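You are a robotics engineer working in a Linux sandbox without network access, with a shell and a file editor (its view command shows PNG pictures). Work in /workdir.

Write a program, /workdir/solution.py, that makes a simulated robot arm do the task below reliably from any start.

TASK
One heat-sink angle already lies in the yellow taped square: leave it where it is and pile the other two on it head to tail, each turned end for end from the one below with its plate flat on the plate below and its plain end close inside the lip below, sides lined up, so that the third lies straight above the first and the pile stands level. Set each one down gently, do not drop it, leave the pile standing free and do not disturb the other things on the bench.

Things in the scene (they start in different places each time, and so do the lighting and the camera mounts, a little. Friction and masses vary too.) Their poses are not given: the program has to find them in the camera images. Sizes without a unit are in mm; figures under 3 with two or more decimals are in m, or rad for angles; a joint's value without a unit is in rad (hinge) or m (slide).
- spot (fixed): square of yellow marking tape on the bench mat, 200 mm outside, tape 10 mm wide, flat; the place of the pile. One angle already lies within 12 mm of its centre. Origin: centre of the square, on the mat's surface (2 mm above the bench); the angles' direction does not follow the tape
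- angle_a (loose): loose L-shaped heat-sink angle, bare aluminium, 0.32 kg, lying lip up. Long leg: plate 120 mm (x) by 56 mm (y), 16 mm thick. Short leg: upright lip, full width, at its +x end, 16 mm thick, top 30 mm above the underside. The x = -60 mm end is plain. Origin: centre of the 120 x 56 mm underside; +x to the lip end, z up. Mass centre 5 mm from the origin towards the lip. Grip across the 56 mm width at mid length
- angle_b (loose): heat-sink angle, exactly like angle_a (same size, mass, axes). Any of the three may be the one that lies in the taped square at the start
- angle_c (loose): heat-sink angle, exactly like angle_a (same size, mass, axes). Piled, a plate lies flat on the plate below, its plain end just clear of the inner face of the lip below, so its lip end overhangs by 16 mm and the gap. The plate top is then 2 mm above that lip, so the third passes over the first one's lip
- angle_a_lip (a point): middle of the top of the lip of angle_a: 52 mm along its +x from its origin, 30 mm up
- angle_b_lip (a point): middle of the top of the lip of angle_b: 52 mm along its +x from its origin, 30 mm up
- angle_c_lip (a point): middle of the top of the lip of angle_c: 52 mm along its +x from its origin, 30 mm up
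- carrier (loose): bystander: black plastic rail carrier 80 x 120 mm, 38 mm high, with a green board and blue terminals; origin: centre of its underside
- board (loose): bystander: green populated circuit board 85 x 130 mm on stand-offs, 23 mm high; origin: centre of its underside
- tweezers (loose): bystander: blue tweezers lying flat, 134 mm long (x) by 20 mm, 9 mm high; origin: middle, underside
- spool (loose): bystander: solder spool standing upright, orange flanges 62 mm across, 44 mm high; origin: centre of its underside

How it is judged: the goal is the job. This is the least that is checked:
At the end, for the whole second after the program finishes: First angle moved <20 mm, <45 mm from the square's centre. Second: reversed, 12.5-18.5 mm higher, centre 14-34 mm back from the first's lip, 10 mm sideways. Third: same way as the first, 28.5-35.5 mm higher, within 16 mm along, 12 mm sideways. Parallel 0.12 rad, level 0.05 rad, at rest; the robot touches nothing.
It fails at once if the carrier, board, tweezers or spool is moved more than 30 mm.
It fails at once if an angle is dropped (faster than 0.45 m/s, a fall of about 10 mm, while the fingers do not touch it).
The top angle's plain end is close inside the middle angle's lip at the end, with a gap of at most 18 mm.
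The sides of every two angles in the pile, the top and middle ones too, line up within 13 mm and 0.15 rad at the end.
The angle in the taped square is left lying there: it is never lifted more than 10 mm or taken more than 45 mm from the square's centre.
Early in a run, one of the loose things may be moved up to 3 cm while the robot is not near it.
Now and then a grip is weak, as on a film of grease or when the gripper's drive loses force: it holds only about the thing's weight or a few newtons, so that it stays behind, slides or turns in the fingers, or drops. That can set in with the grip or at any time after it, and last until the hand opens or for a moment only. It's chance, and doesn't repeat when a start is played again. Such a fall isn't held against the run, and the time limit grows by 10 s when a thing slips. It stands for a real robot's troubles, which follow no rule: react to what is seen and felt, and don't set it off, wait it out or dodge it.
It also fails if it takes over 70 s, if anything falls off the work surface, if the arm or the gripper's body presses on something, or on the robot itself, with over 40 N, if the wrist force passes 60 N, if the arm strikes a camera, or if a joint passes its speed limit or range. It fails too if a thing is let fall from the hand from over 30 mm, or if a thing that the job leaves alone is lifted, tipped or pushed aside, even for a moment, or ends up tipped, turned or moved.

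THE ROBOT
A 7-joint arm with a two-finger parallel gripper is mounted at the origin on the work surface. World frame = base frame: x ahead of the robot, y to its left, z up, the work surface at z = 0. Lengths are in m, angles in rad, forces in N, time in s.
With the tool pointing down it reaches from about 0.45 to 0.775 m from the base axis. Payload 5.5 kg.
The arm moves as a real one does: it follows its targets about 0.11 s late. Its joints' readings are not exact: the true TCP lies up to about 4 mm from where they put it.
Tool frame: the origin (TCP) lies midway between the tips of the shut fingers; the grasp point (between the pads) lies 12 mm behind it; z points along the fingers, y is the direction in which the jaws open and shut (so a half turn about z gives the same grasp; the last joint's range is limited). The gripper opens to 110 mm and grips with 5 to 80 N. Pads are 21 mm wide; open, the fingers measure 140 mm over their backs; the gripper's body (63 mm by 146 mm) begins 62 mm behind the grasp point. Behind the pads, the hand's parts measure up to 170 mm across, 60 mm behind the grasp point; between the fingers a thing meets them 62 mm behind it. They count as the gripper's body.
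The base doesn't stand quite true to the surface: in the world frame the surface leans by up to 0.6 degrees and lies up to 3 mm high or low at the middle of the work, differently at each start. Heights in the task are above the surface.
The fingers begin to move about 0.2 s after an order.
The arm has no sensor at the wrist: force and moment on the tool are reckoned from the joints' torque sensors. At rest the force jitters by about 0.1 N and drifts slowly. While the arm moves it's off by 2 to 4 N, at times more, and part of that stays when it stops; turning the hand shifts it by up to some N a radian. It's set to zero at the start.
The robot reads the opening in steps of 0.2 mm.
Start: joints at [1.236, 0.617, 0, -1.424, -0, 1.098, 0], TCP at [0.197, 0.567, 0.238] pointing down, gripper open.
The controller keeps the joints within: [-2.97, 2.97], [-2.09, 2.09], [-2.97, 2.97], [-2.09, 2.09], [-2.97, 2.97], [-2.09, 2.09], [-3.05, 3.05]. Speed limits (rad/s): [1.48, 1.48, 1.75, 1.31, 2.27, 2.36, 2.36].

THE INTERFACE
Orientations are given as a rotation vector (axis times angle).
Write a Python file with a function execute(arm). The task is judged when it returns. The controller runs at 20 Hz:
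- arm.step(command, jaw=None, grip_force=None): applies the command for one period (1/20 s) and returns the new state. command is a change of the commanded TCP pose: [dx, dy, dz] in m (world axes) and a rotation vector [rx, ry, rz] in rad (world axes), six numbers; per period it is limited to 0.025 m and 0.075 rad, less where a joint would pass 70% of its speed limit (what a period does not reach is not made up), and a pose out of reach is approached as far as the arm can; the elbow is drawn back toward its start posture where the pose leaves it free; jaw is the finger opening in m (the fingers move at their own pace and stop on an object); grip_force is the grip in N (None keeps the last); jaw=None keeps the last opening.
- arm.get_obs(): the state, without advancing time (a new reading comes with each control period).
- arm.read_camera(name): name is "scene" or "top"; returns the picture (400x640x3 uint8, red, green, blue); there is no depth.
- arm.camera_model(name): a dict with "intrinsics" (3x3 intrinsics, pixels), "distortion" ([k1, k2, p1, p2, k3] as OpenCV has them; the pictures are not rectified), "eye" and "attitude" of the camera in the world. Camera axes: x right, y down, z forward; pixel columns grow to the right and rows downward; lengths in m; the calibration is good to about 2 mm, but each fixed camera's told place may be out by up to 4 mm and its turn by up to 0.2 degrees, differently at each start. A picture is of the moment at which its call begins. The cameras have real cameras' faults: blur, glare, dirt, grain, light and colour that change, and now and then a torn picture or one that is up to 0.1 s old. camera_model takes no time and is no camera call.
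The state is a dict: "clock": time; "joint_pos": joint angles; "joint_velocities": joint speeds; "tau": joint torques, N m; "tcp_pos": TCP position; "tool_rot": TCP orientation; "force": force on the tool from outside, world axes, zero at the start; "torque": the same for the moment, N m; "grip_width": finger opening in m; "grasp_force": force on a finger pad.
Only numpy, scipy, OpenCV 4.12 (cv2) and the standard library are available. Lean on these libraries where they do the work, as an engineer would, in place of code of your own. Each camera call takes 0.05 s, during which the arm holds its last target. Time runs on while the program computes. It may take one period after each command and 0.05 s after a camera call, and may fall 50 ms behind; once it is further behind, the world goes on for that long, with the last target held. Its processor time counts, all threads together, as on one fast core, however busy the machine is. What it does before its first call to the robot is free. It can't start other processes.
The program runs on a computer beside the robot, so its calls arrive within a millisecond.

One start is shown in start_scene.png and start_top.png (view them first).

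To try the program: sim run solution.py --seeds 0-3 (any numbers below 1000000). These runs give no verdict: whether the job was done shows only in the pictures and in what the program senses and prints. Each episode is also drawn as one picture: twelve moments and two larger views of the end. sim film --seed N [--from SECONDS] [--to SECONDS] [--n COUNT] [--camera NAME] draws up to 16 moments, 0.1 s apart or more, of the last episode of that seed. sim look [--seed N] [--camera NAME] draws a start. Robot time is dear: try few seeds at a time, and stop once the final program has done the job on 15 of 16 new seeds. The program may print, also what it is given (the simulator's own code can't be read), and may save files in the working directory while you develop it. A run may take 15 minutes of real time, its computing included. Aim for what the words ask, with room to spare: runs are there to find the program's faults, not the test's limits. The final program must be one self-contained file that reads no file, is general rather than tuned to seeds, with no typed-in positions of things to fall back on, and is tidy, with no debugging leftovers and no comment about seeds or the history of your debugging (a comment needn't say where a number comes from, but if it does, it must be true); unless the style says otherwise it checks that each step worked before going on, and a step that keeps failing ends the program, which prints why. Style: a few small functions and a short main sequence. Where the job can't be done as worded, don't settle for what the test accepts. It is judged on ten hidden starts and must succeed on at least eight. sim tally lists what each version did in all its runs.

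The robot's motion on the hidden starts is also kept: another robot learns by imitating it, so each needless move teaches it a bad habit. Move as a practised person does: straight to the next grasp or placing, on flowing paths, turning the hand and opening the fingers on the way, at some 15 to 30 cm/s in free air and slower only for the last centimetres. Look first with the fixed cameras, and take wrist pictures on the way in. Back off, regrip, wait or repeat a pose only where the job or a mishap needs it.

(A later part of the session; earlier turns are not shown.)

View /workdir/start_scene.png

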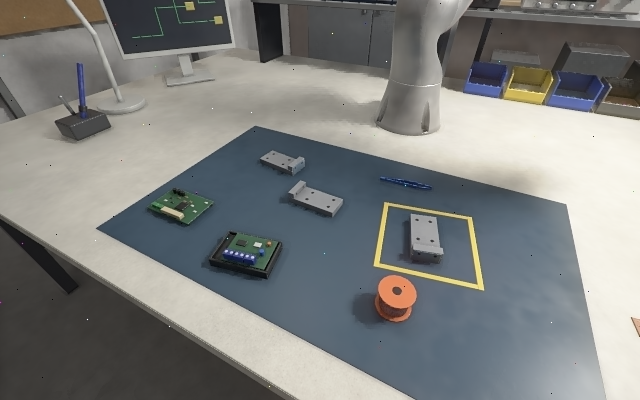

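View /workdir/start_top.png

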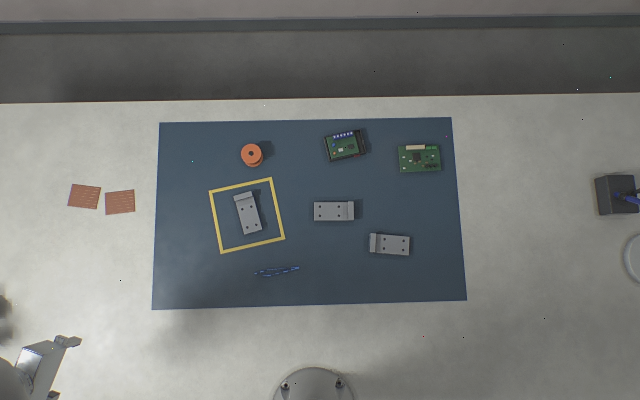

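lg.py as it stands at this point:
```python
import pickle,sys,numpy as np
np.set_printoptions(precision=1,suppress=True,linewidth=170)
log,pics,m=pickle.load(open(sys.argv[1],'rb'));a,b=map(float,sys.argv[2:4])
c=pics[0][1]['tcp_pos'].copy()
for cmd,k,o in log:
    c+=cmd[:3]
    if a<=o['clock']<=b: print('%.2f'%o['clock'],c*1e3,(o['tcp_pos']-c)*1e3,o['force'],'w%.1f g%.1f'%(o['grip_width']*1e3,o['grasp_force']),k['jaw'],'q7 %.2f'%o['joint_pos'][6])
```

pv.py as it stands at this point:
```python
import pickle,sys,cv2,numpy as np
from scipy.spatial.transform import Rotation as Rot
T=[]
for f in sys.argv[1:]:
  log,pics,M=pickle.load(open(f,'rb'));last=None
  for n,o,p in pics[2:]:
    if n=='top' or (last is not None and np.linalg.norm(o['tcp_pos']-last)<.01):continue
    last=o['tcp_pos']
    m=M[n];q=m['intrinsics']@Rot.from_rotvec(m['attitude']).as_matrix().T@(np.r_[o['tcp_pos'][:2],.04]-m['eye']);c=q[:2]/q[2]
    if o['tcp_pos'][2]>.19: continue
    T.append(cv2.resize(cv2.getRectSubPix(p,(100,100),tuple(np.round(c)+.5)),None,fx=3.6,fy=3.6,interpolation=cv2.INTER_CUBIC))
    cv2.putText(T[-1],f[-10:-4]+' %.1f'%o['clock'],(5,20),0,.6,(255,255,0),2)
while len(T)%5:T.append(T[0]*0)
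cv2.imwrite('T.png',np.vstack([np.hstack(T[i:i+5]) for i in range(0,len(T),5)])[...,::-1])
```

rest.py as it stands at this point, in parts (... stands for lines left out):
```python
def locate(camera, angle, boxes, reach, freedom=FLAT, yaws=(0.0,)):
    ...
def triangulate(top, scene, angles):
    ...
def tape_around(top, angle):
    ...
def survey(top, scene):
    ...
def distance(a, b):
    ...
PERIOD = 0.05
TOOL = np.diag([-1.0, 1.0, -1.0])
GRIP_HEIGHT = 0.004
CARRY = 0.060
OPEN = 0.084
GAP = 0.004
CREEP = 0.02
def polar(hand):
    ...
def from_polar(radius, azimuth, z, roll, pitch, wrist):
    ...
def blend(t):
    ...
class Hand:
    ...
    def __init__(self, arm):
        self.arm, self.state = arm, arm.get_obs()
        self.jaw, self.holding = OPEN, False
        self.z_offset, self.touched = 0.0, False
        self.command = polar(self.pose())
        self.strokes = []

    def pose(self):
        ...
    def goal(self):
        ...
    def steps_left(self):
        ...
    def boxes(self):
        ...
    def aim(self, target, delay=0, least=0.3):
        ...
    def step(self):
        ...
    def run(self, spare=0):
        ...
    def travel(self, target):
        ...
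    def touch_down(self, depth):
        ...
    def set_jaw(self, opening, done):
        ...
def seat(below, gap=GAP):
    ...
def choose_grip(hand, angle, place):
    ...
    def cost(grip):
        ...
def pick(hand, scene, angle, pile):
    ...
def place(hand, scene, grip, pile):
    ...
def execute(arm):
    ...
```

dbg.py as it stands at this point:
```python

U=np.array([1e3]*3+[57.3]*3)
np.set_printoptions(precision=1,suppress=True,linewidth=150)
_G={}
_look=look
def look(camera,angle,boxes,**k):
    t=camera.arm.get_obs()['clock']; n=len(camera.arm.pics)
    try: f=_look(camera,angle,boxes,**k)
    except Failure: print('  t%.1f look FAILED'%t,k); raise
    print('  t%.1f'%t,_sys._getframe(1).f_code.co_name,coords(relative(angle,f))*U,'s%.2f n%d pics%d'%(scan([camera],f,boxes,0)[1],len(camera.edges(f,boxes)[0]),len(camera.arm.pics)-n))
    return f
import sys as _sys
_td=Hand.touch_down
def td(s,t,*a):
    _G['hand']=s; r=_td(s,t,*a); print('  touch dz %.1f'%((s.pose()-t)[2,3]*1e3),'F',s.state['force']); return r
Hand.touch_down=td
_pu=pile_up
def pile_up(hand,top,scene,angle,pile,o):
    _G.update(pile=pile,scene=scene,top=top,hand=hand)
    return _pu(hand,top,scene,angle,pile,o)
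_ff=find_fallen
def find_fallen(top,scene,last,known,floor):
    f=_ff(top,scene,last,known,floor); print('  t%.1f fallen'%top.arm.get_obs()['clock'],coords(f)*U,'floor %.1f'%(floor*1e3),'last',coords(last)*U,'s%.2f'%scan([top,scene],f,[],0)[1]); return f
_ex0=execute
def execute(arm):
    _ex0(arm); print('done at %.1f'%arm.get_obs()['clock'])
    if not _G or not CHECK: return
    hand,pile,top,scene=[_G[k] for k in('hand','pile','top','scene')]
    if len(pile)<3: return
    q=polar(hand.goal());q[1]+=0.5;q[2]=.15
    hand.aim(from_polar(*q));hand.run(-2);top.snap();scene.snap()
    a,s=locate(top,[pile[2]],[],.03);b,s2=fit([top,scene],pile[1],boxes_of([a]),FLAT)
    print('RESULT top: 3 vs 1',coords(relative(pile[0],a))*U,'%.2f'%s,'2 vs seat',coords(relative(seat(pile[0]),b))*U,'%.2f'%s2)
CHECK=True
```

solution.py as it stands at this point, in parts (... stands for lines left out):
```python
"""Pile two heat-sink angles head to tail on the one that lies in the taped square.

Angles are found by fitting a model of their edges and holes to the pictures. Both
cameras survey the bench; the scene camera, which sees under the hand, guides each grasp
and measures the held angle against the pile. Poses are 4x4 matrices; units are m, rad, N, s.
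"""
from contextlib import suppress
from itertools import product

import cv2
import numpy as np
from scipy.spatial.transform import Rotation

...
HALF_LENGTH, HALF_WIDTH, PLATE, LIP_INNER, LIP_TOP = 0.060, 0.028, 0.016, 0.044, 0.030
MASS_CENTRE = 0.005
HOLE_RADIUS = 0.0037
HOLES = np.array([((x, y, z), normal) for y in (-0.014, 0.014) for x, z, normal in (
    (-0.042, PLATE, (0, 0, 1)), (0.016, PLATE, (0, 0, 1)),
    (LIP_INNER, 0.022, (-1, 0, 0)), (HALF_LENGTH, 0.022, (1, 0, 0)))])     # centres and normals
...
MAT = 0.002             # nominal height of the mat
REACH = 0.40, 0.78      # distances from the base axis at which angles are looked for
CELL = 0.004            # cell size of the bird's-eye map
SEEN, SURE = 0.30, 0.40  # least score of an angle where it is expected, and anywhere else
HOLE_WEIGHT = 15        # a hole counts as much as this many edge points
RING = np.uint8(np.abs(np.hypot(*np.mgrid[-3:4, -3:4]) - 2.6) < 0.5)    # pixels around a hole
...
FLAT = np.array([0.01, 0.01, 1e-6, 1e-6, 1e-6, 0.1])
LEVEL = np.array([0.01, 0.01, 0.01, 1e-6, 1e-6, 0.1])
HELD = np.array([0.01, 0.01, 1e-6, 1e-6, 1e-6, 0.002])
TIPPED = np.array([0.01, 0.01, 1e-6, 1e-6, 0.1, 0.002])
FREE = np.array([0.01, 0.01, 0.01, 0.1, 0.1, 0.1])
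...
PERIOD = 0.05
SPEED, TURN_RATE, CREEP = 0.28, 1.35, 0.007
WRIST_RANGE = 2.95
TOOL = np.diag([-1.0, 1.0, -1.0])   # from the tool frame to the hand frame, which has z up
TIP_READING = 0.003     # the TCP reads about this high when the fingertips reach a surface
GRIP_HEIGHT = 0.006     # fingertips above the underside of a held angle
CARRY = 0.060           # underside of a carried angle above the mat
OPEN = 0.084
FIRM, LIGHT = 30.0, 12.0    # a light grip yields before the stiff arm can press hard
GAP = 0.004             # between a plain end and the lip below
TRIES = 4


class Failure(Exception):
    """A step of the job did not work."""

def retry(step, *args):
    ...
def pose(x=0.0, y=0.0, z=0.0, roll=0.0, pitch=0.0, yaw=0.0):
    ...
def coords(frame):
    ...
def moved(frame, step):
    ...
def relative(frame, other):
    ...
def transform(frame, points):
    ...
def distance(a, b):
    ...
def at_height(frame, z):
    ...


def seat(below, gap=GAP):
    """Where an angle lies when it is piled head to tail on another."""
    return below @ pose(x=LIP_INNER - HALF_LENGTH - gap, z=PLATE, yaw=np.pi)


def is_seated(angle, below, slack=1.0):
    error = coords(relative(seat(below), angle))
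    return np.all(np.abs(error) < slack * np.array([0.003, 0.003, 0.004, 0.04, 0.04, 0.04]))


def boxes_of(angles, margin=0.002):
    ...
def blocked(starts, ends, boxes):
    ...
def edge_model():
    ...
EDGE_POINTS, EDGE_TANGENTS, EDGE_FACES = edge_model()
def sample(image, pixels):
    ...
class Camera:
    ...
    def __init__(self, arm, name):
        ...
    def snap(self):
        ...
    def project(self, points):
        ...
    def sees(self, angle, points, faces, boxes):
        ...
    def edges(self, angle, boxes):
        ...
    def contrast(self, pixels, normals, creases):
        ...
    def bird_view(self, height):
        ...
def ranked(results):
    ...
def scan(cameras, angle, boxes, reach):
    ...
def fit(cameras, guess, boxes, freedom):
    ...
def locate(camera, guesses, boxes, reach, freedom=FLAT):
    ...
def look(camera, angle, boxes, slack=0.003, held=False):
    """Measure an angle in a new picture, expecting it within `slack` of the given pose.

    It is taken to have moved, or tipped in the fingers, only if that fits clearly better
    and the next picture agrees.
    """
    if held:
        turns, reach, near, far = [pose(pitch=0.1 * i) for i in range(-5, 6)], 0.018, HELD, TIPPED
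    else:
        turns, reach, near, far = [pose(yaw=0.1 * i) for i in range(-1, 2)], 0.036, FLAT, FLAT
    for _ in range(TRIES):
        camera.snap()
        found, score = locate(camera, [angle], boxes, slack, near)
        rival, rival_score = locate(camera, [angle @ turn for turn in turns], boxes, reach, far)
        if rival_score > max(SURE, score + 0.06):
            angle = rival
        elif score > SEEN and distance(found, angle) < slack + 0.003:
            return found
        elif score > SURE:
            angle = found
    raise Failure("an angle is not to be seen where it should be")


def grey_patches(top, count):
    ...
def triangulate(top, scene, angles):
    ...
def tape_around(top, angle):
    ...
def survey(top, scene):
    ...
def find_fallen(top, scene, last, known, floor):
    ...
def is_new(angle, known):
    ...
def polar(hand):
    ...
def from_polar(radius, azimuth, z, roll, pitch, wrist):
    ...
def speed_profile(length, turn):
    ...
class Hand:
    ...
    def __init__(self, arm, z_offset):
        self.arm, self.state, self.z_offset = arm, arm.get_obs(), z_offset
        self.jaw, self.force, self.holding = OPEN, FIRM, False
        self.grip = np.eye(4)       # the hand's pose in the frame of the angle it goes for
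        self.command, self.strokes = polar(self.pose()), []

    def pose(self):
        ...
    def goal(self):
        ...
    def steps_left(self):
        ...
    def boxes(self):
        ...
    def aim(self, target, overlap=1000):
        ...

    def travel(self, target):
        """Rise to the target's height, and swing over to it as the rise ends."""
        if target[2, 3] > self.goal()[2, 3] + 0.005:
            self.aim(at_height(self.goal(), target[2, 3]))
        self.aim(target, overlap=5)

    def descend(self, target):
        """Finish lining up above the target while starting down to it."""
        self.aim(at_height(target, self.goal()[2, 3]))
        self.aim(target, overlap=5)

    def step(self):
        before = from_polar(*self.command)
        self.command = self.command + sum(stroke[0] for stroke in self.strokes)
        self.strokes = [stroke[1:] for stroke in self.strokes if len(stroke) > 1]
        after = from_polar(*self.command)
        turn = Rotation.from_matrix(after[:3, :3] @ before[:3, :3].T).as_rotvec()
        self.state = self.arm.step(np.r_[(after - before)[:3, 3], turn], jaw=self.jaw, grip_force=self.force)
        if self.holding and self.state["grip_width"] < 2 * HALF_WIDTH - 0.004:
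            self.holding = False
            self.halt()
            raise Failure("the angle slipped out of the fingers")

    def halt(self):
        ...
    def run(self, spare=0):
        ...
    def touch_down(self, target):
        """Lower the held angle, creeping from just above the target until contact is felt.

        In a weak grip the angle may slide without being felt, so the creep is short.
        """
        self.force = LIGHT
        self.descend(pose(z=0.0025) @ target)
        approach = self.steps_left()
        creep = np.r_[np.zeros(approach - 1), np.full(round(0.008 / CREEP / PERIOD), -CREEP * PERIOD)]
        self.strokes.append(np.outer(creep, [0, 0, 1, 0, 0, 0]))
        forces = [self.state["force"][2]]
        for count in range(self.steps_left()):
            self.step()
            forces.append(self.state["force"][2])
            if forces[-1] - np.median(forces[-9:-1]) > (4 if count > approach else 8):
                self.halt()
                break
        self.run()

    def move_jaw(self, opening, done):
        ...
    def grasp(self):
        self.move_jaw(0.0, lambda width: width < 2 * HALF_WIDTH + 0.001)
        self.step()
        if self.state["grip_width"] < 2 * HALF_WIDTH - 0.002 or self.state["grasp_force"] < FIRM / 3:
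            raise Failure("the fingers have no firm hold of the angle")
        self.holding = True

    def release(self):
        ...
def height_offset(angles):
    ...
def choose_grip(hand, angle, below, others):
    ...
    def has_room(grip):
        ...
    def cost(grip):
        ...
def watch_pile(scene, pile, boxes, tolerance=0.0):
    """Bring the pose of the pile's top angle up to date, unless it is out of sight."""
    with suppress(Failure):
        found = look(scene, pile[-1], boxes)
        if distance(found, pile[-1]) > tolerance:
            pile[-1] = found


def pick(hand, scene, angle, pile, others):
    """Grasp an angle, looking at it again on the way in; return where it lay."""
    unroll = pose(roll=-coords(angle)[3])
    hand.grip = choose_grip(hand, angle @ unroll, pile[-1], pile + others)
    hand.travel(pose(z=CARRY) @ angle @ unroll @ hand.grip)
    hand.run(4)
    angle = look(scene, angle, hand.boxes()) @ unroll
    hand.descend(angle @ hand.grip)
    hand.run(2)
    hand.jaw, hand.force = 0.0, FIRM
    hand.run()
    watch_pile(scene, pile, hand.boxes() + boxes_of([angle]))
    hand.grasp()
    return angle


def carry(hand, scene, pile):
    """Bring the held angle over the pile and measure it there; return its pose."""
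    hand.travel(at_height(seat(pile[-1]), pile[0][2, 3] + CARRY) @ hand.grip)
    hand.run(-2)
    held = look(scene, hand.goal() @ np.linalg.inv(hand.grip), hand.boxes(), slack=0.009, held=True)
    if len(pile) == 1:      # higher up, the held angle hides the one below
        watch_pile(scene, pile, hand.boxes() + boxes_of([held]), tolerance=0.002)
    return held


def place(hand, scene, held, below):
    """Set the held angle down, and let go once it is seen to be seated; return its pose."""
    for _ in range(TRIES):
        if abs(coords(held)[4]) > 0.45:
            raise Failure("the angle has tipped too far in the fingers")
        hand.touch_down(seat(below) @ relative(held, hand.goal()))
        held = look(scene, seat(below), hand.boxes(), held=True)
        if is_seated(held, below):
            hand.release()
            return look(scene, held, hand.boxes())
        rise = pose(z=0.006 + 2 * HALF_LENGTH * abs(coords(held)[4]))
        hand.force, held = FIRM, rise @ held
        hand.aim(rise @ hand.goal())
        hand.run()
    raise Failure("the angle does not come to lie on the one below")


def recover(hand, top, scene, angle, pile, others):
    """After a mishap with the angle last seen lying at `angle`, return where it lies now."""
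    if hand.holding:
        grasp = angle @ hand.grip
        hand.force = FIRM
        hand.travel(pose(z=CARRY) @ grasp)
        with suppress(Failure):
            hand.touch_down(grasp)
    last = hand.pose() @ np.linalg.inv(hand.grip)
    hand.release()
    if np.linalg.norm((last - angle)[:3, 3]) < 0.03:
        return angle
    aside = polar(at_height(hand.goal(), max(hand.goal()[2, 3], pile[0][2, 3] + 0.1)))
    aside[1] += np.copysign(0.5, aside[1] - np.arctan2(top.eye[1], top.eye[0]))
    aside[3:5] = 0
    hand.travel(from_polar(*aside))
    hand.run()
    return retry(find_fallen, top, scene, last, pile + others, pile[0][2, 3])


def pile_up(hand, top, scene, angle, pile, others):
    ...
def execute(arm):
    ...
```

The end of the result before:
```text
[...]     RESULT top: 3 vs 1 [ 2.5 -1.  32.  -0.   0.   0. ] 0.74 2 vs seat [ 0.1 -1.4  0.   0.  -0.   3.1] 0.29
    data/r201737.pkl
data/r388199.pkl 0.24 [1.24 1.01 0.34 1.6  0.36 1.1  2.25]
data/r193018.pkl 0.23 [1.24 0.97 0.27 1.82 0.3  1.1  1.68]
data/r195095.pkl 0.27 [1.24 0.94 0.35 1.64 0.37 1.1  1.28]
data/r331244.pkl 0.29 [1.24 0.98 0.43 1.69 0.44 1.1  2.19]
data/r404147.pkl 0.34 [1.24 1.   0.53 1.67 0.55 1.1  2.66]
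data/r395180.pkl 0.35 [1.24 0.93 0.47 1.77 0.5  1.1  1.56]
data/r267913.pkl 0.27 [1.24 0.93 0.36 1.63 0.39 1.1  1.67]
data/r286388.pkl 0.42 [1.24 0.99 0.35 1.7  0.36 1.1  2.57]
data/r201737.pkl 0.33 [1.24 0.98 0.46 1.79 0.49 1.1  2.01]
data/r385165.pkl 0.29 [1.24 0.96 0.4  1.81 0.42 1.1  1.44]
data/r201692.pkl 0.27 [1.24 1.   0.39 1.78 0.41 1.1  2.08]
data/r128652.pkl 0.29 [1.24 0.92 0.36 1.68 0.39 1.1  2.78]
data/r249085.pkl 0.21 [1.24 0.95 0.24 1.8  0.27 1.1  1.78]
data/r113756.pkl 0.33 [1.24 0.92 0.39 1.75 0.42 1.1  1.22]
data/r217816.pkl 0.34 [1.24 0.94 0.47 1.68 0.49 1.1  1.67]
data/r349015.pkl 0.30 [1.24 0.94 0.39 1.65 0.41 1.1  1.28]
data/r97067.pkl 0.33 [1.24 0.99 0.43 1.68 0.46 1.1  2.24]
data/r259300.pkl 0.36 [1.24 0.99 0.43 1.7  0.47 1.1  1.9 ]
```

```bash
cd /workdir; awk '/^seed (6|7|8|12|13|14):/{p=1} /data\//{p=0} p' o.txt | grep -E "seed|carry|touch|place"; python3 lg.py data/r385165.pkl 6.5 7.6;echo; python3 lg.py data/r113756.pkl 5.9 7.0; echo; python3 lg.py data/r195095.pkl 6 7.0;  python3 pv.py data/r385165.pkl data/r286388.pkl 
```

View /workdir/T.png

```text
seed 6: ran (20.45 s, 0.05 s of it while the program computed)
      t6.8 carry [-2.4  2.9 -0.   0.   0.   0. ] s0.54 n96 pics1
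      touch dz 4.2 F [ 0.5 -3.6 -3.9]
      t7.5 place [ 8.4 -2.3  0.  -0.  -0.  -0.1] s0.61 n83 pics2
      touch dz -1.5 F [-1.1 -3.   7.5]
      t8.8 place [-0.9 -0.1  0.  -0.  -0.  -0. ] s0.62 n82 pics1
      t9.2 place [-0.2  0.2  0.  -0.   0.   0.1] s0.62 n96 pics1
      t15.4 carry [-3.7 -1.1  0.   0.   0.  -0. ] s0.50 n86 pics1
      touch dz 0.9 F [-0.5 -4.2  5.6]
      t16.2 place [-1.1  0.2  0.   0.   0.  -0. ] s0.48 n84 pics1
      t16.6 place [ 0.1  0.2  0.   0.   0.  -1.4] s0.50 n87 pics1
seed 7: ran (22.17 s, 0.07 s of it while the program computed)
      t6.6 carry [-0.   1.1 -0.   0.   0.  -0. ] s0.50 n95 pics1
      touch dz 0.6 F [-0.4 -2.6  5.9]
      t7.7 place [ 0.1 -0.1 -0.   0.   0.  -0. ] s0.54 n87 pics1
      t8.0 place [-0.5  0.2 -0.  -0.   0.   0.1] s0.53 n105 pics1
      t16.1 carry [ 1.8 -2.3 -0.  -0.  -0.  -0. ] s0.48 n102 pics1
      touch dz 2.7 F [-3.   0.3 -2. ]
      t16.8 place [-3.8  1.2 -0.  -0.   0.  -0. ] s0.47 n93 pics1
      touch dz -0.8 F [-5.2  0.2  3.9]
      t17.9 place [ 0.3  0.1  0.  -0.   0.   0. ] s0.43 n94 pics1
      t18.2 place [ 0.3 -0.1  0.   0.   0.  -0.1] s0.45 n106 pics1
seed 8: ran (19.09 s, 0.09 s of it while the program computed)
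      t6.2 carry [-1.3  1.2  0.   0.  -0.   0. ] s0.60 n98 pics1
      touch dz 6.0 F [-1.7  6.3 -4.4]
      t6.9 place [ 2.3  0.3  0.   0.  -0.  -0. ] s0.63 n101 pics1
      t7.3 place [-0.3 -0.   0.  -0.  -0.  -0.4] s0.64 n122 pics1
      t14.1 carry [ 1.  -1.4  0.   0.   0.  -0.1] s0.62 n107 pics1
      touch dz 1.7 F [-2.6  5.5  3.6]
      t14.9 place [-2.7  0.3  0.   0.   0.  -0. ] s0.63 n100 pics1
      t15.2 place [ 0.  -0.4  0.   0.   0.  -0.7] s0.60 n112 pics1
seed 12: ran (21.11 s, 0.06 s of it while the program computed)
      t6.9 carry [-1.3  1.9 -0.   0.  -0.  -0. ] s0.54 n89 pics1
      touch dz -0.1 F [1.2 0.3 4.2]
      t8.0 place [ 0.9  0.   0.   0.  -0.  -0. ] s0.51 n85 pics1
      t8.4 place [-0.   0.1  0.   0.  -0.   0.1] s0.48 n83 pics1
      t15.2 carry [ 1.1 -3.6 -0.  -0.   0.  -0.1] s0.57 n80 pics1
      touch dz 2.1 F [-2.3  0.2  0.8]
      t15.9 place [-0.4  3.6 -0.  -0.  -0.  -0. ] s0.49 n77 pics1
      touch dz -0.4 F [-2.2  0.3  5.4]
      t16.9 place [ 0.1 -0.4 -0.  -0.  -0.  -0. ] s0.50 n76 pics1
      t17.3 place [ 0.1 -0.3 -0.  -0.  -0.  -0.6] s0.51 n77 pics1
seed 13: ran (33.86 s, 0.11 s of it while the program computed)
      t6.2 carry [ 1.5  3.2 -0.   0.  -0.   0. ] s0.59 n86 pics1
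      touch dz 0.7 F [ 5.9 -1.6  7. ]
      t7.2 place [  5.   -9.6  -0.    0.  -10.8  -0. ] s0.61 n59 pics2
      touch dz 3.1 F [ 7.5 -0.5  3. ]
      t8.6 place [-2.2  8.  -0.   0.  -0.  -0. ] s0.60 n81 pics2
      touch dz -0.3 F [ 6.  -2.1  7.7]
      t9.7 place [  4.9  -8.3  -0.   -0.  -11.2   0. ] s0.63 n57 pics2
      touch dz 0.8 F [ 5.1 -0.3  5.9]
      t11.3 place [-2.5  8.1 -0.   0.  -0.  -0. ] s0.71 n86 pics2
      touch dz 3.0 F [5.2 1.5 4.9]
      t17.5 carry [ 1.7  2.6 -0.   0.   0.   0. ] s0.57 n86 pics1
      touch dz 0.3 F [ 4.6 -1.3  5.2]
      t18.6 place [  4.9  -9.6  -0.    0.  -10.9  -0. ] s0.62 n59 pics2
      touch dz 0.2 F [ 5.4 -1.6  7.1]
      t20.3 place [-1.9  8.3 -0.  -0.  -0.9  0. ] s0.71 n70 pics3
      touch dz 0.2 F [ 6.3 -0.3  2.7]
      t21.4 place [ 0.   0.7 -0.   0.  -0.  -0. ] s0.57 n81 pics1
      t21.8 place [ 0.1 -0.  -0.  -0.  -0.  -0.3] s0.57 n84 pics1
      t28.6 carry [-0.1 -2.4 -0.  -0.   0.  -0. ] s0.64 n77 pics1
      touch dz 0.1 F [ 5.8 -1.1  4.8]
      t29.6 place [ 0.2  0.3 -0.  -0.  -0.  -0. ] s0.56 n77 pics1
      t30.0 place [ 0.1 -0.2 -0.   0.  -0.  -0.3] s0.56 n78 pics1
seed 14: ran (18.5 s)
      t6.0 carry [-0.2 -0.2  0.  -0.   0.  -0. ] s0.60 n96 pics1
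      touch dz 4.1 F [-0.8  0.9 -4.5]
      t6.8 place [ 1.1 -0.5  0.  -0.   0.  -0. ] s0.64 n86 pics1
      t7.2 place [ 0.2 -0.   0.  -0.  -0.  -0. ] s0.52 n102 pics1
      t13.2 carry [-2.4  0.7  0.   0.   0.   0. ] s0.67 n92 pics1
      touch dz -0.4 F [-0.2  1.8  1.6]
      t14.2 place [ 0.4  0.1  0.   0.   0.  -0. ] s0.63 n81 pics1
      t14.6 place [-0.3 -0.2  0.   0.   0.   0.2] s0.59 n93 pics1
6.50 [536.5 185.8  71.4] [ 3.1 -7.5 -0.1] [ 1.3 -2.7 -4.1] w55.8 g30.0 0.0 q7 0.36
6.55 [535.9 187.3  71.4] [ 2.  -4.9 -0.1] [ 1.3 -2.1 -3.3] w55.8 g30.0 0.0 q7 0.34
6.60 [535.6 187.8  71.4] [ 1.1 -2.7 -0.1] [ 2.5 -2.7 -3.7] w55.8 g30.0 0.0 q7 0.32
6.65 [535.6 187.9  71.4] [ 0.4 -1.3 -0.1] [ 1.1 -3.  -3. ] w55.8 g29.3 0.0 q7 0.31
6.70 [535.6 187.9  71.4] [ 0.1 -0.5 -0.1] [ 2.2 -4.1 -5.7] w55.6 g30.0 0.0 q7 0.30
6.75 [535.6 187.9  71.4] [-0.1 -0.2 -0.1] [ 2.4 -3.6 -3.8] w55.6 g30.0 0.0 q7 0.30
6.90 [535.4 188.1  71.2] [ 0.1 -0.2  0. ] [ 2.7 -3.6 -3.8] w55.8 g12.0 0.0 q7 0.29
6.95 [534.2 189.1  69.9] [ 1.2 -1.2  1.3] [ 3.2 -3.8 -3.2] w55.8 g12.0 0.0 q7 0.29
7.00 [533.  190.1  66.5] [ 1.9 -1.7  4. ] [ 2.3 -4.1 -1.8] w55.8 g12.0 0.0 q7 0.29
7.05 [532.7 190.3  61.1] [ 1.4 -1.1  7.6] [ 0.3 -3.2 -0.6] w55.8 g12.0 0.0 q7 0.29
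7.10 [532.7 190.3  54.3] [ 0.7 -0.4 10.9] [ 1.2 -3.4 -0.2] w55.8 g12.0 0.0 q7 0.29
7.15 [532.7 190.3  47. ] [ 0.3 -0.1 13. ] [ 1.3 -3.5 -0.9] w55.8 g12.0 0.0 q7 0.29
7.20 [532.7 190.3  40.1] [ 0.1 -0.  13.5] [ 1.1 -3.3 -1.5] w55.8 g12.0 0.0 q7 0.29
7.25 [532.7 190.3  34.7] [ 0.  -0.  12.2] [ 2.  -2.2 -2.6] w55.8 g12.0 0.0 q7 0.29
7.30 [532.7 190.3  31.4] [-0.1 -0.   9.2] [ 1.2 -2.1 -3.6] w55.8 g12.0 0.0 q7 0.29
7.35 [532.7 190.3  30. ] [-0.2 -0.1  5.7] [ 1.  -4.  -4.6] w55.8 g12.0 0.0 q7 0.29
7.40 [532.7 190.3  29.5] [ 0.  -0.   3.3] [-1.  -5.4 25.7] w55.9 g12.1 0.0 q7 0.29
7.45 [532.7 190.3  32.8] [ 0.2  0.  -1.4] [-0.3 -4.8 24.6] w55.9 g12.1 0.0 q7 0.28
7.50 [532.7 190.3  32.8] [ 0.2  0.  -1.2] [ 0.5 -3.6 -3.9] w55.9 g12.0 0.0 q7 0.28

5.94 [517.9 241.7  69.3] [  4.5 -17.   -0.1] [-0.5  8.  -2.1] w55.8 g29.9 0.0 q7 0.67
5.99 [516.6 246.2  69.3] [  3.4 -12.5  -0.1] [-3.   7.9 -3.7] w55.8 g29.9 0.0 q7 0.65
6.04 [515.9 248.6  69.3] [ 2.3 -8.2 -0.1] [-2.2  6.4 -4.2] w55.8 g29.9 0.0 q7 0.63
6.09 [515.6 249.5  69.3] [ 1.2 -4.5 -0.1] [-1.5  7.4 -2.8] w55.8 g29.9 0.0 q7 0.62
6.14 [515.5 249.6  69.3] [ 0.5 -2.  -0.1] [-1.   6.  -3.5] w55.8 g29.9 0.0 q7 0.61
6.19 [515.5 249.6  69.3] [ 0.1 -0.8 -0.1] [-1.6  5.8 -4. ] w55.8 g29.9 0.0 q7 0.60
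6.24 [515.5 249.6  69.3] [-0.  -0.3 -0.1] [-0.9  5.4 -3.9] w55.8 g29.9 0.0 q7 0.60
6.39 [515.4 249.7  69.2] [ 0.  -0.2  0.1] [-1.   5.7 -3.4] w56.1 g11.9 0.0 q7 0.60
6.44 [514.9 250.3  67.8] [ 0.5 -0.6  1.3] [-0.5  5.3 -3. ] w56.1 g11.9 0.0 q7 0.60
6.49 [514.4 250.8  64.5] [ 0.8 -0.9  4. ] [-0.1  4.7 -1.8] w56.1 g11.9 0.0 q7 0.60
6.54 [514.3 250.9  59.1] [ 0.6 -0.6  7.6] [-1.8  4.9 -0.7] w56.1 g11.9 0.0 q7 0.60
6.59 [514.3 250.9  52.2] [ 0.4 -0.2 11. ] [-1.6  5.9  0.6] w55.8 g12.0 0.0 q7 0.60
6.64 [514.3 250.9  44.9] [ 0.2 -0.  13. ] [-1.9  6.1 -0.9] w55.5 g12.0 0.0 q7 0.60
6.69 [514.3 250.9  38.1] [ 0.1  0.  13.5] [-1.1  7.5 -2.1] w55.5 g12.0 0.0 q7 0.60
6.74 [514.3 250.9  32.7] [ 0.   0.  12.2] [-1.1  6.9 -3. ] w55.5 g12.0 0.0 q7 0.60
6.79 [514.3 250.9  29.3] [-0.1 -0.   9.2] [-1.7  6.2 -4.1] w55.5 g12.0 0.0 q7 0.60
6.84 [514.3 250.9  28. ] [-0.1 -0.1  5.7] [-4.4  3.4 22.4] w55.6 g12.0 0.0 q7 0.59
6.89 [514.3 250.9  33.7] [ 0.1 -0.1 -2.6] [-1.   4.1 20.3] w55.8 g12.0 0.0 q7 0.59
6.94 [514.3 250.9  33.7] [-0.  -0.1 -2.4] [-1.7  6.3 -4.4] w55.8 g12.0 0.0 q7 0.59

6.00 [543.3 201.   70.2] [ 0.  -0.7 -0.1] [-0.3 -0.4 -3.4] w55.8 g30.0 0.0 q7 0.42
6.05 [543.3 201.   70.2] [-0.1 -0.3 -0.1] [ 0.4 -0.7 -3.5] w55.8 g30.0 0.0 q7 0.42
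6.20 [543.3 201.   70. ] [-0.1 -0.   0. ] [ 0.3 -0.5 -3.5] w55.9 g12.0 0.0 q7 0.42
6.25 [543.2 200.9  68.7] [0.  0.1 1.3] [ 0.2 -0.2 -2.6] w55.9 g12.0 0.0 q7 0.42
6.30 [543.1 200.8  65.3] [0.1 0.1 4. ] [-0.3 -0.5 -1.6] w55.9 g12.0 0.0 q7 0.42
6.35 [543.1 200.8  59.9] [0.1 0.1 7.6] [-1.2  0.2 -1. ] w55.9 g12.0 0.0 q7 0.41
6.40 [543.1 200.8  53.1] [ 0.2  0.1 11. ] [0.2 0.8 0.9] w55.9 g12.0 0.0 q7 0.41
6.45 [543.1 200.8  45.8] [ 0.1  0.  13. ] [ 0.1  1.2 -2.1] w55.6 g12.0 0.0 q7 0.41
6.50 [543.1 200.8  38.9] [ 0.   0.  13.5] [-0.   0.  -3.5] w55.6 g12.0 0.0 q7 0.41
6.55 [543.1 200.8  33.5] [-0.  -0.  12.2] [-0.4  1.3 -4.1] w55.6 g12.0 0.0 q7 0.41
6.60 [543.1 200.8  30.2] [-0.1 -0.   9.2] [-1.2  1.2 -5. ] w55.6 g12.0 0.0 q7 0.41
6.65 [543.1 200.8  28.8] [-0.2 -0.1  5.6] [-0.7  1.5 -4.8] w55.6 g12.0 0.0 q7 0.41
6.70 [543.1 200.8  28.3] [-0.2 -0.1  3.1] [-2.5 -0.9 21.2] w55.8 g12.0 0.0 q7 0.41
6.75 [543.1 200.8  31.4] [ 0.1 -0.1 -1.3] [-2.8 -0.8 20.4] w55.8 g12.0 0.0 q7 0.41
6.80 [543.1 200.8  31.4] [ 0.1 -0.1 -1.2] [-0.8  0.9 -4.5] w55.8 g12.0 0.0 q7 0.41
6.90 [543.1 200.8  31.4] [-0.1 -0.  -0.3] [-1.1  0.7 -4. ] w55.8 g12.0 0.084 q7 0.41
6.95 [543.1 200.8  31.4] [-0.1 -0.  -0.2] [-1.1  0.6 -4.2] w55.8 g12.0 0.084 q7 0.41
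7.00 [543.1 200.8  31.4] [-0.1 -0.  -0.1] [-1.1  0.5 -4.2] w55.8 g12.0 0.084 q7 0.40
```

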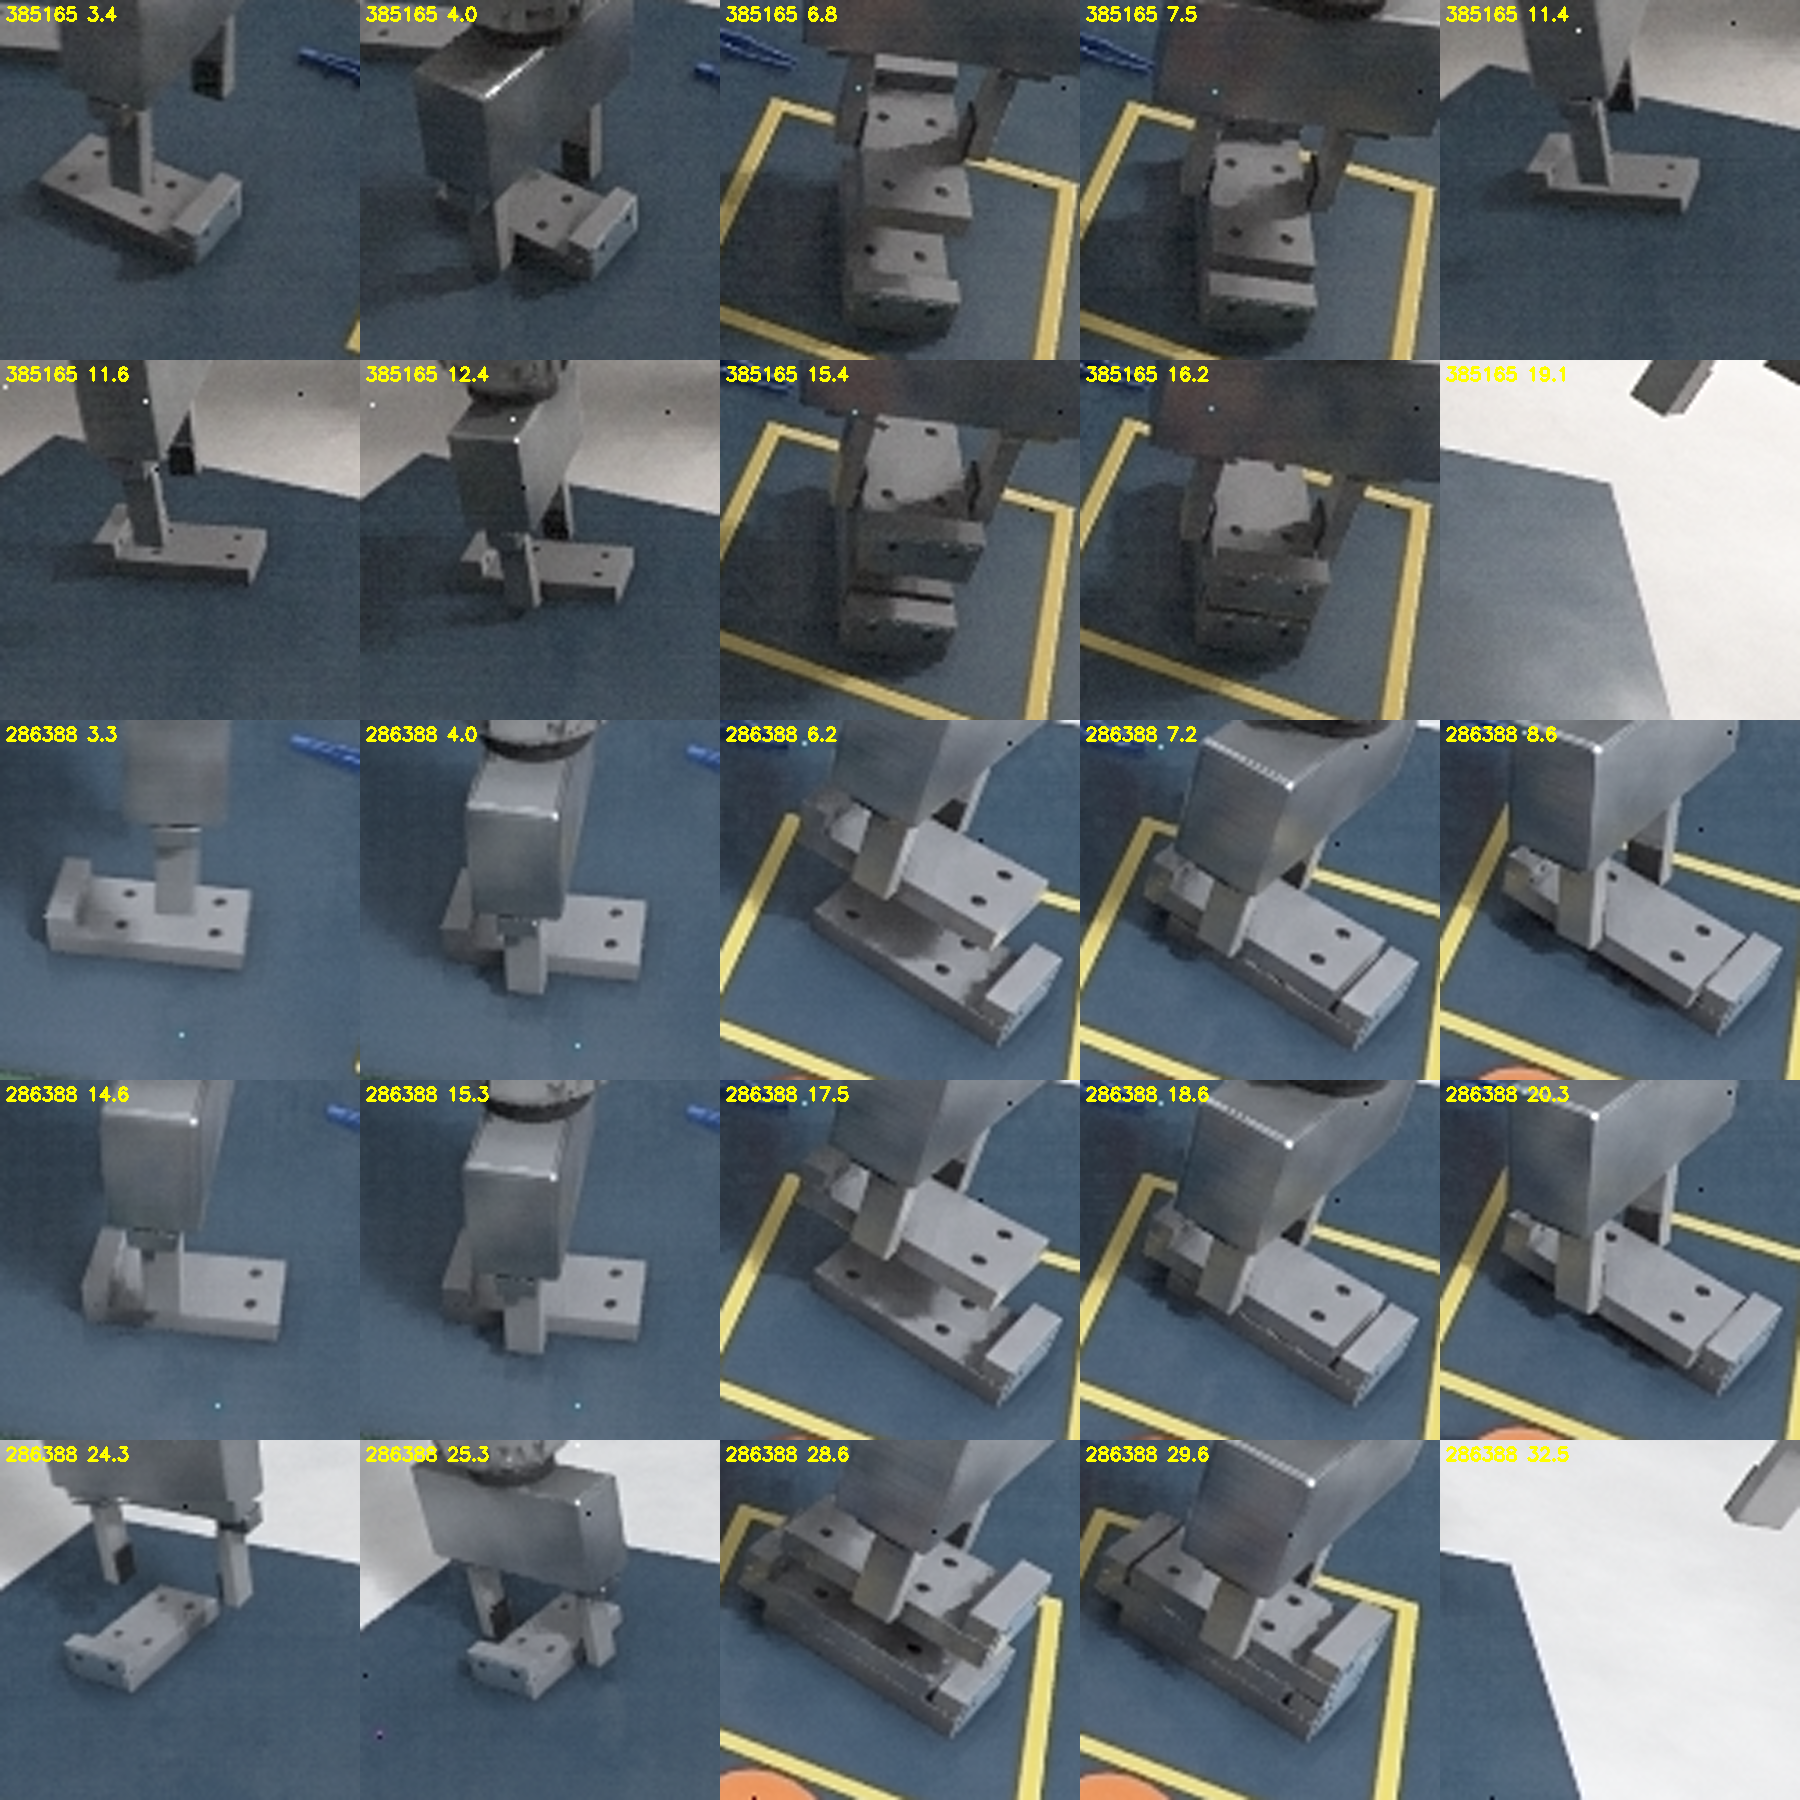

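```bash
cd /workdir; python3 - <<'E'
import glob,pickle,numpy as np
for f in sorted(glob.glob('data/r*.pkl')):
    log,_,_=pickle.load(open(f,'rb'));print(f)
    seg=[]
    for c,k,o in log+[log[0]]:
        if k['jaw']==0 and o['grip_width']<.057: seg.append((o['clock'],o['grip_width']*1e3,o['grasp_force'],k['grip_force'],o['tcp_pos'][2]*1e3,o['force'][2]))
        elif seg:
            s=np.array(seg);ev=['%.2f:w%.1f g%.1f z%.0f'%tuple(s[i,[0,1,2,4]]) for i in range(2,len(s)) if (abs(s[i,1]-s[i-1,1])>.15 or abs(s[i,2]-s[i,3])>.45)]
            print('   %.1f-%.1f light@%.2f'%(s[0,0],s[-1,0],s[s[:,3]<20][0,0]),ev[:6]);seg=[]
E
```

```text
data/r113756.pkl
   4.1-6.9 light@6.39 ['6.39:w56.1 g11.9 z69', '6.59:w55.8 g12.0 z63', '6.64:w55.5 g12.0 z58', '6.84:w55.6 g12.0 z34', '6.89:w55.8 g12.0 z31']
   11.1-14.9 light@14.24 ['14.24:w55.9 g12.0 z69']
data/r128652.pkl
   4.1-8.1 light@6.95 ['6.95:w55.9 g12.0 z74']
   11.8-15.8 light@14.75 ['14.75:w55.9 g12.0 z74']
data/r193018.pkl
   4.4-7.7 light@6.44 ['6.44:w55.9 g12.0 z73']
   11.2-14.9 light@14.09 ['12.54:w55.8 g24.2 z73', '12.59:w55.6 g30.0 z73', '14.09:w55.8 g12.0 z73']
data/r195095.pkl
   4.1-6.8 light@6.20 ['6.20:w55.9 g12.0 z70', '6.45:w55.6 g12.0 z59', '6.70:w55.8 g12.0 z31']
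   10.4-14.2 light@13.30 ['13.30:w55.9 g12.0 z70']
data/r201692.pkl
   4.0-7.3 light@6.24 ['6.24:w55.9 g12.0 z73']
   11.0-15.1 light@14.04 ['14.04:w55.9 g12.0 z73']
data/r201737.pkl
   4.6-8.1 light@7.28 ['7.28:w55.9 g12.0 z71']
   11.6-16.3 light@15.38 ['15.38:w55.9 g12.0 z71']
data/r217816.pkl
   4.3-7.9 light@6.77 ['6.77:w55.9 g12.0 z70']
   11.7-16.2 light@15.27 ['15.27:w55.9 g12.0 z70']
data/r249085.pkl
   4.4-7.9 light@6.73 ['6.73:w55.9 g12.0 z70']
   11.5-15.3 light@14.23 ['14.23:w55.9 g12.0 z70']
data/r259300.pkl
   4.3-7.5 light@6.51 ['6.51:w55.9 g12.0 z68']
   11.3-15.6 light@14.76 ['14.76:w55.9 g12.0 z68']
data/r267913.pkl
   4.0-7.1 light@6.05 ['6.05:w55.9 g12.0 z72']
   10.8-14.7 light@13.55 ['13.55:w55.9 g12.0 z72']
data/r286388.pkl
   4.3-13.9 light@6.31 ['6.31:w55.9 g12.0 z73', '7.36:w55.8 g30.0 z30', '7.81:w55.9 g12.0 z57', '8.01:w55.8 g12.0 z58', '8.71:w55.6 g30.0 z33', '8.96:w55.8 g12.0 z38']
   15.6-21.4 light@17.61 ['17.61:w55.9 g12.0 z73', '18.71:w55.8 g30.0 z29', '19.16:w55.9 g12.0 z57', '20.46:w55.8 g30.0 z30', '20.71:w55.9 g12.0 z36']
   25.5-29.6 light@28.71 ['28.71:w55.9 g12.0 z73']
data/r331244.pkl
   4.3-8.2 light@7.03 ['7.03:w55.9 g12.0 z72']
   12.0-16.3 light@15.18 ['15.18:w55.9 g12.0 z72']
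data/r349015.pkl
   4.1-7.6 light@6.62 ['6.62:w55.9 g12.0 z73']
   11.2-15.0 light@14.03 ['14.03:w55.9 g12.0 z73']
data/r385165.pkl
   4.3-8.8 light@6.90 ['6.65:w55.8 g29.3 z71', '6.70:w55.6 g30.0 z71', '6.90:w55.8 g12.0 z71', '7.40:w55.9 g12.1 z33', '7.65:w55.8 g30.0 z33', '7.90:w55.9 g12.0 z38']
   12.7-16.2 light@15.50 ['15.50:w55.9 g12.0 z71']
data/r388199.pkl
   4.2-6.9 light@6.21 ['6.21:w55.9 g12.0 z76', '6.41:w55.8 g12.0 z70']
   10.7-14.9 light@13.76 ['13.76:w55.9 g12.0 z76']
data/r395180.pkl
   4.1-7.7 light@6.68 ['6.68:w55.9 g12.0 z69']
   11.7-16.0 light@15.13 ['15.13:w55.9 g12.0 z69']
data/r404147.pkl
   4.3-7.7 light@6.78 ['6.78:w55.9 g12.0 z73']
   11.6-17.9 light@16.23 ['16.23:w55.9 g12.0 z73', '16.88:w55.8 g30.0 z48', '17.12:w55.9 g12.0 z53']
data/r97067.pkl
   4.2-8.0 light@7.01 ['7.01:w55.9 g12.0 z69']
   12.2-16.9 light@15.26 ['15.26:w55.9 g12.0 z69', '15.96:w55.8 g30.0 z43', '16.21:w55.9 g12.0 z48']
```

```bash
cd /workdir; python3 - <<'E'
s=open('solution.py').read()
def sub(a,b):
    global s
    assert a in s,a
    s=s.replace(a,b)
def rep(a,b,new):
    global s
    i=s.index(a); j=s.index(b,i) if b else len(s); s=s[:i]+new+s[j:]
sub("FIRM, LIGHT = 30.0, 12.0    # a light grip yields before the stiff arm can press hard","GRIP_FORCE = 14.0       # ample for the weight, yet it yields before the stiff arm presses hard")
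sub("GAP = 0.004             # between a plain end and the lip below","GAP = 0.0045            # between a plain end and the lip below\nSLANT = 0.4             # extra gap per height on the way down, to keep clear of that lip")
sub("self.jaw, self.force, self.holding = OPEN, FIRM, False","self.jaw, self.holding = OPEN, False")
sub("grip_force=self.force","grip_force=GRIP_FORCE")
sub("        self.force = LIGHT\n","")
sub("< FIRM / 3","< GRIP_FORCE / 2")
sub("hand.jaw, hand.force = 0.0, FIRM","hand.jaw = 0.0")
sub("        hand.force = FIRM\n","")
sub("np.array([0.003, 0.003, 0.004,","np.array([0.0035, 0.0035, 0.004,")
rep("def seat(","def is_seated",'''def seat(below):
    """Where an angle lies when it is piled head to tail on another."""
    return below @ pose(x=LIP_INNER - HALF_LENGTH - GAP, z=PLATE, yaw=np.pi)


def above_seat(below, z):
    """The pose at height z on the slanting way down to the seat."""
    height = z - seat(below)[2, 3]
    return seat(below) @ pose(x=SLANT * height, z=height)


''')
rep("def look(","        camera.snap()\n        found",'''Search = namedtuple("Search", "slack freedom reach turns rival_freedom margin")
LYING = Search(0.003, FLAT, 0.036, [pose(yaw=0.1 * i) for i in range(-1, 2)], FLAT, 0.06)
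HANGING = Search(0.009, HELD, 0.018, [pose(pitch=0.1 * i) for i in range(-5, 6)], TIPPED, 0.12)
SET_DOWN = Search(0.003, HELD, 0.018, [pose()], HELD, 0.06)


def look(camera, angle, boxes, search):
    """Measure an angle in a new picture, expecting it within the search's slack of a pose.

    It is taken to have moved or turned further only if that fits better by the search's
    margin and the next picture agrees.
    """
    for _ in range(TRIES):
''')
sub("[angle], boxes, slack, near)","[angle], boxes, search.slack, search.freedom)")
sub("locate(camera, [angle @ turn for turn in turns], boxes, reach, far)","locate(camera, [angle @ turn for turn in search.turns], boxes,\n                                    search.reach, search.rival_freedom)")
sub("score + 0.06)","score + search.margin)")
sub("< slack + 0.003","< search.slack + 0.003")
sub("from contextlib","from collections import namedtuple\nfrom contextlib")
sub("look(scene, pile[-1], boxes)","look(scene, pile[-1], boxes, LYING)")
sub("look(scene, angle, hand.boxes())","look(scene, angle, hand.boxes(), LYING)")
sub("slack=0.009, held=True","HANGING")
sub("at_height(seat(pile[-1]), pile[0][2, 3] + CARRY)","above_seat(pile[-1], pile[0][2, 3] + CARRY)")
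rep("        hand.touch_down(seat(below) @","    raise Failure(\"the angle does not",'''        grip = relative(held, hand.goal())
        hand.aim(above_seat(below, held[2, 3]) @ grip)
        hand.touch_down(seat(below) @ grip)
        held = look(scene, seat(below), hand.boxes(), SET_DOWN)
        if is_seated(held, below):
            hand.release()
            return look(scene, held, hand.boxes(), LYING)
        held = pose(z=0.005) @ held
        hand.aim(pose(z=0.005) @ hand.goal())
        hand.run()
''')
sub('''    for _ in range(TRIES):
        if abs(coords(held)[4]) > 0.45:
            raise Failure("the angle has tipped too far in the fingers")
''','''    for _ in range(TRIES):
''')
sub('''HANGING)
    if len(pile)''','''HANGING)
    if abs(coords(held)[4]) > 0.45:
        raise Failure("the angle has tipped too far in the fingers")
    if len(pile)''')
rep("    def descend(","    def step(","")
sub("        self.descend(pose(z=0.0025) @ target)","        self.aim(pose(z=0.0025) @ target, overlap=5)")
sub("    hand.descend(angle @ hand.grip)\n","    hand.aim(pose(z=CARRY) @ angle @ hand.grip)\n    hand.aim(angle @ hand.grip, overlap=5)\n")
open('solution.py','w').write(s)
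E
sed -i 's/def look(camera,angle,boxes,\*\*k)/def look(camera,angle,boxes,k)/; s/boxes,\*\*k)/boxes,k)/; s/FAILED.%t,k/FAILED'"'"'%t/' dbg.py
cat > probe4.py <<'E'

def execute(arm):
    h=Hand(arm,0)
    for az,w in ((-.5,2.95),(.4,2.95),(-.5,2.95),(.4,-2.95),(-.5,-2.95),(.4,-2.95)):
        h.aim(from_polar(.56,az,.15,0,0,w)); h.run(-3)
        print(az,w,(polar(h.pose())-h.command).round(4),h.state['joint_pos'].round(2))
E
cat solution.py probe4.py > p4.py; sim run p4.py --seeds 0;cat solution.py dbg.py rec.py > dev.py; sim run dev.py --seeds 13-14 | grep -v drawn
```

```text
seed 0: ran (20.95 s)
  peaks (forces smoothed over 0.04 s; joint_speed as a share of its limit): {'wrist_N': 2.21, 'joint_speed': 0.48}
  printed:
    -0.5 2.95 [-0.      0.0001 -0.      0.     -0.0001 -0.0005] [-0.1   0.73 -0.57 -1.62  0.47  0.93  2.6 ]
    0.4 2.95 [-0.     -0.0001 -0.     -0.      0.      0.    ] [ 0.48  0.66 -0.11 -1.62  0.09  0.87  2.88]
    -0.5 2.95 [-0.      0.0001 -0.      0.     -0.     -0.    ] [-0.31  0.67 -0.26 -1.62  0.21  0.88  2.79]
    0.4 -2.95 [-0.     -0.     -0.     -0.     -0.0001  0.0007] [-0.05  0.76  0.66 -1.62 -0.54  0.95 -2.55]
    -0.5 -2.95 [ 0.      0.0002 -0.      0.      0.     -0.    ] [-0.6   0.66  0.14 -1.62 -0.12  0.87 -2.86]
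    0.4 -2.95 [-0.     -0.0001 -0.     -0.      0.      0.    ] [ 0.21  0.67  0.27 -1.62 -0.22  0.88 -2.79]
seed 0 drawn, picture: /workdir/pics/film_42_0.png
1 run
seed 13: ran (19.62 s, 0.07 s of it while the program computed)
  peaks (forces smoothed over 0.04 s; joint_speed as a share of its limit): {'wrist_N': 13.22, 'joint_speed': 0.5}
  printed:
      t3.3 pick [-0.3 -0.2 -0.  -0.   0.   0. ] s0.56 n129 pics1
      t4.0 watch_pile [-0.7 -0.4  0.   0.   0.  -0.1] s0.65 n115 pics1
      t6.1 carry [ 1.1  3.  -0.   0.  -0.  -0. ] s0.61 n87 pics1
      t6.1 watch_pile [-0.  -0.2  0.   0.   0.   0.4] s0.60 n95 pics1
      touch dz 0.8 F [ 5.1 -2.1  8.7]
      t7.2 place [ 0.8 -1.  -0.   0.  -0.  -0. ] s0.53 n83 pics1
      t7.5 place [-0.2  0.4 -0.  -0.  -0.   0.2] s0.55 n83 pics1
      t10.0 pick [ 14.5 -18.8  -0.   -0.    0.   -0.1] s0.54 n138 pics2
      t11.0 watch_pile [-0.  -0.1 -0.  -0.  -0.  -0.1] s0.62 n143 pics1
      t14.4 carry [-0.  -2.5 -0.  -0.   0.  -0. ] s0.61 n74 pics1
      touch dz 0.1 F [ 5.6 -0.2  6.8]
      t15.4 place [ 0.3  0.4 -0.   0.  -0.  -0. ] s0.55 n77 pics1
      t15.7 place [-0.1 -0.2 -0.   0.  -0.  -0.2] s0.56 n78 pics1
    The three angles are piled.
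    done at 16.5
    RESULT top: 3 vs 1 [ 1.5  2.1 32.   0.   0.  -0.2] 0.54 2 vs seat [-0.5 -0.1 -0.  -0.  -0.  -1.1] 0.43
    data/r286388.pkl
seed 14: ran (21.0 s, 0.05 s of it while the program computed)
  peaks (forces smoothed over 0.04 s; joint_speed as a share of its limit): {'wrist_N': 11.73, 'joint_speed': 0.29}
  printed:
      t3.2 pick [-0.   0.1  0.  -0.   0.   0.1] s0.72 n99 pics1
      t3.9 watch_pile [-14.5   4.8   0.   -0.    0.   -0. ] s0.65 n120 pics2
      t6.1 carry [ 0.1 -0.5  0.  -0.  -0.  -0. ] s0.56 n94 pics1
      t6.2 watch_pile [-0.1  0.1  0.   0.   0.  -0.3] s0.65 n87 pics1
      touch dz -0.0 F [-2.2 -0.2  5. ]
      t7.3 place [ 0.4 -0.3  0.  -0.   0.  -0. ] s0.55 n79 pics1
      t7.7 place [ 0.   0.1  0.  -0.   0.   0.2] s0.60 n94 pics1
      t9.9 pick [-0.1 -0.1 -0.  -0.   0.  -0.4] s0.62 n122 pics1
      t10.7 watch_pile [-0.1 -0.2  0.  -0.   0.  -0.3] s0.71 n122 pics1
    Mishap: the angle slipped out of the fingers.
      t11.9 pick [ -0.3 -12.6  -0.   -0.    0.   -1.1] s0.63 n130 pics2
      t12.8 watch_pile [-0.1  0.   0.  -0.   0.  -0.1] s0.71 n122 pics1
      t15.8 carry [-2.7  0.7  0.   0.   0.  -0. ] s0.66 n86 pics1
      touch dz -0.1 F [-0.6  0.9  2.6]
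      t16.8 place [ 0.1  0.1  0.   0.   0.  -0. ] s0.61 n77 pics1
      t17.1 place [ 0.2 -0.4  0.  -0.   0.   0.6] s0.60 n94 pics1
    The three angles are piled.
    done at 17.9
    RESULT top: 3 vs 1 [-0.6  1.4 32.   0.  -0.  -0.3] 0.62 2 vs seat [ 1.7 -2.1 -0.  -0.   0.   0.3] 0.70
    data/r195095.pkl
2 run
```

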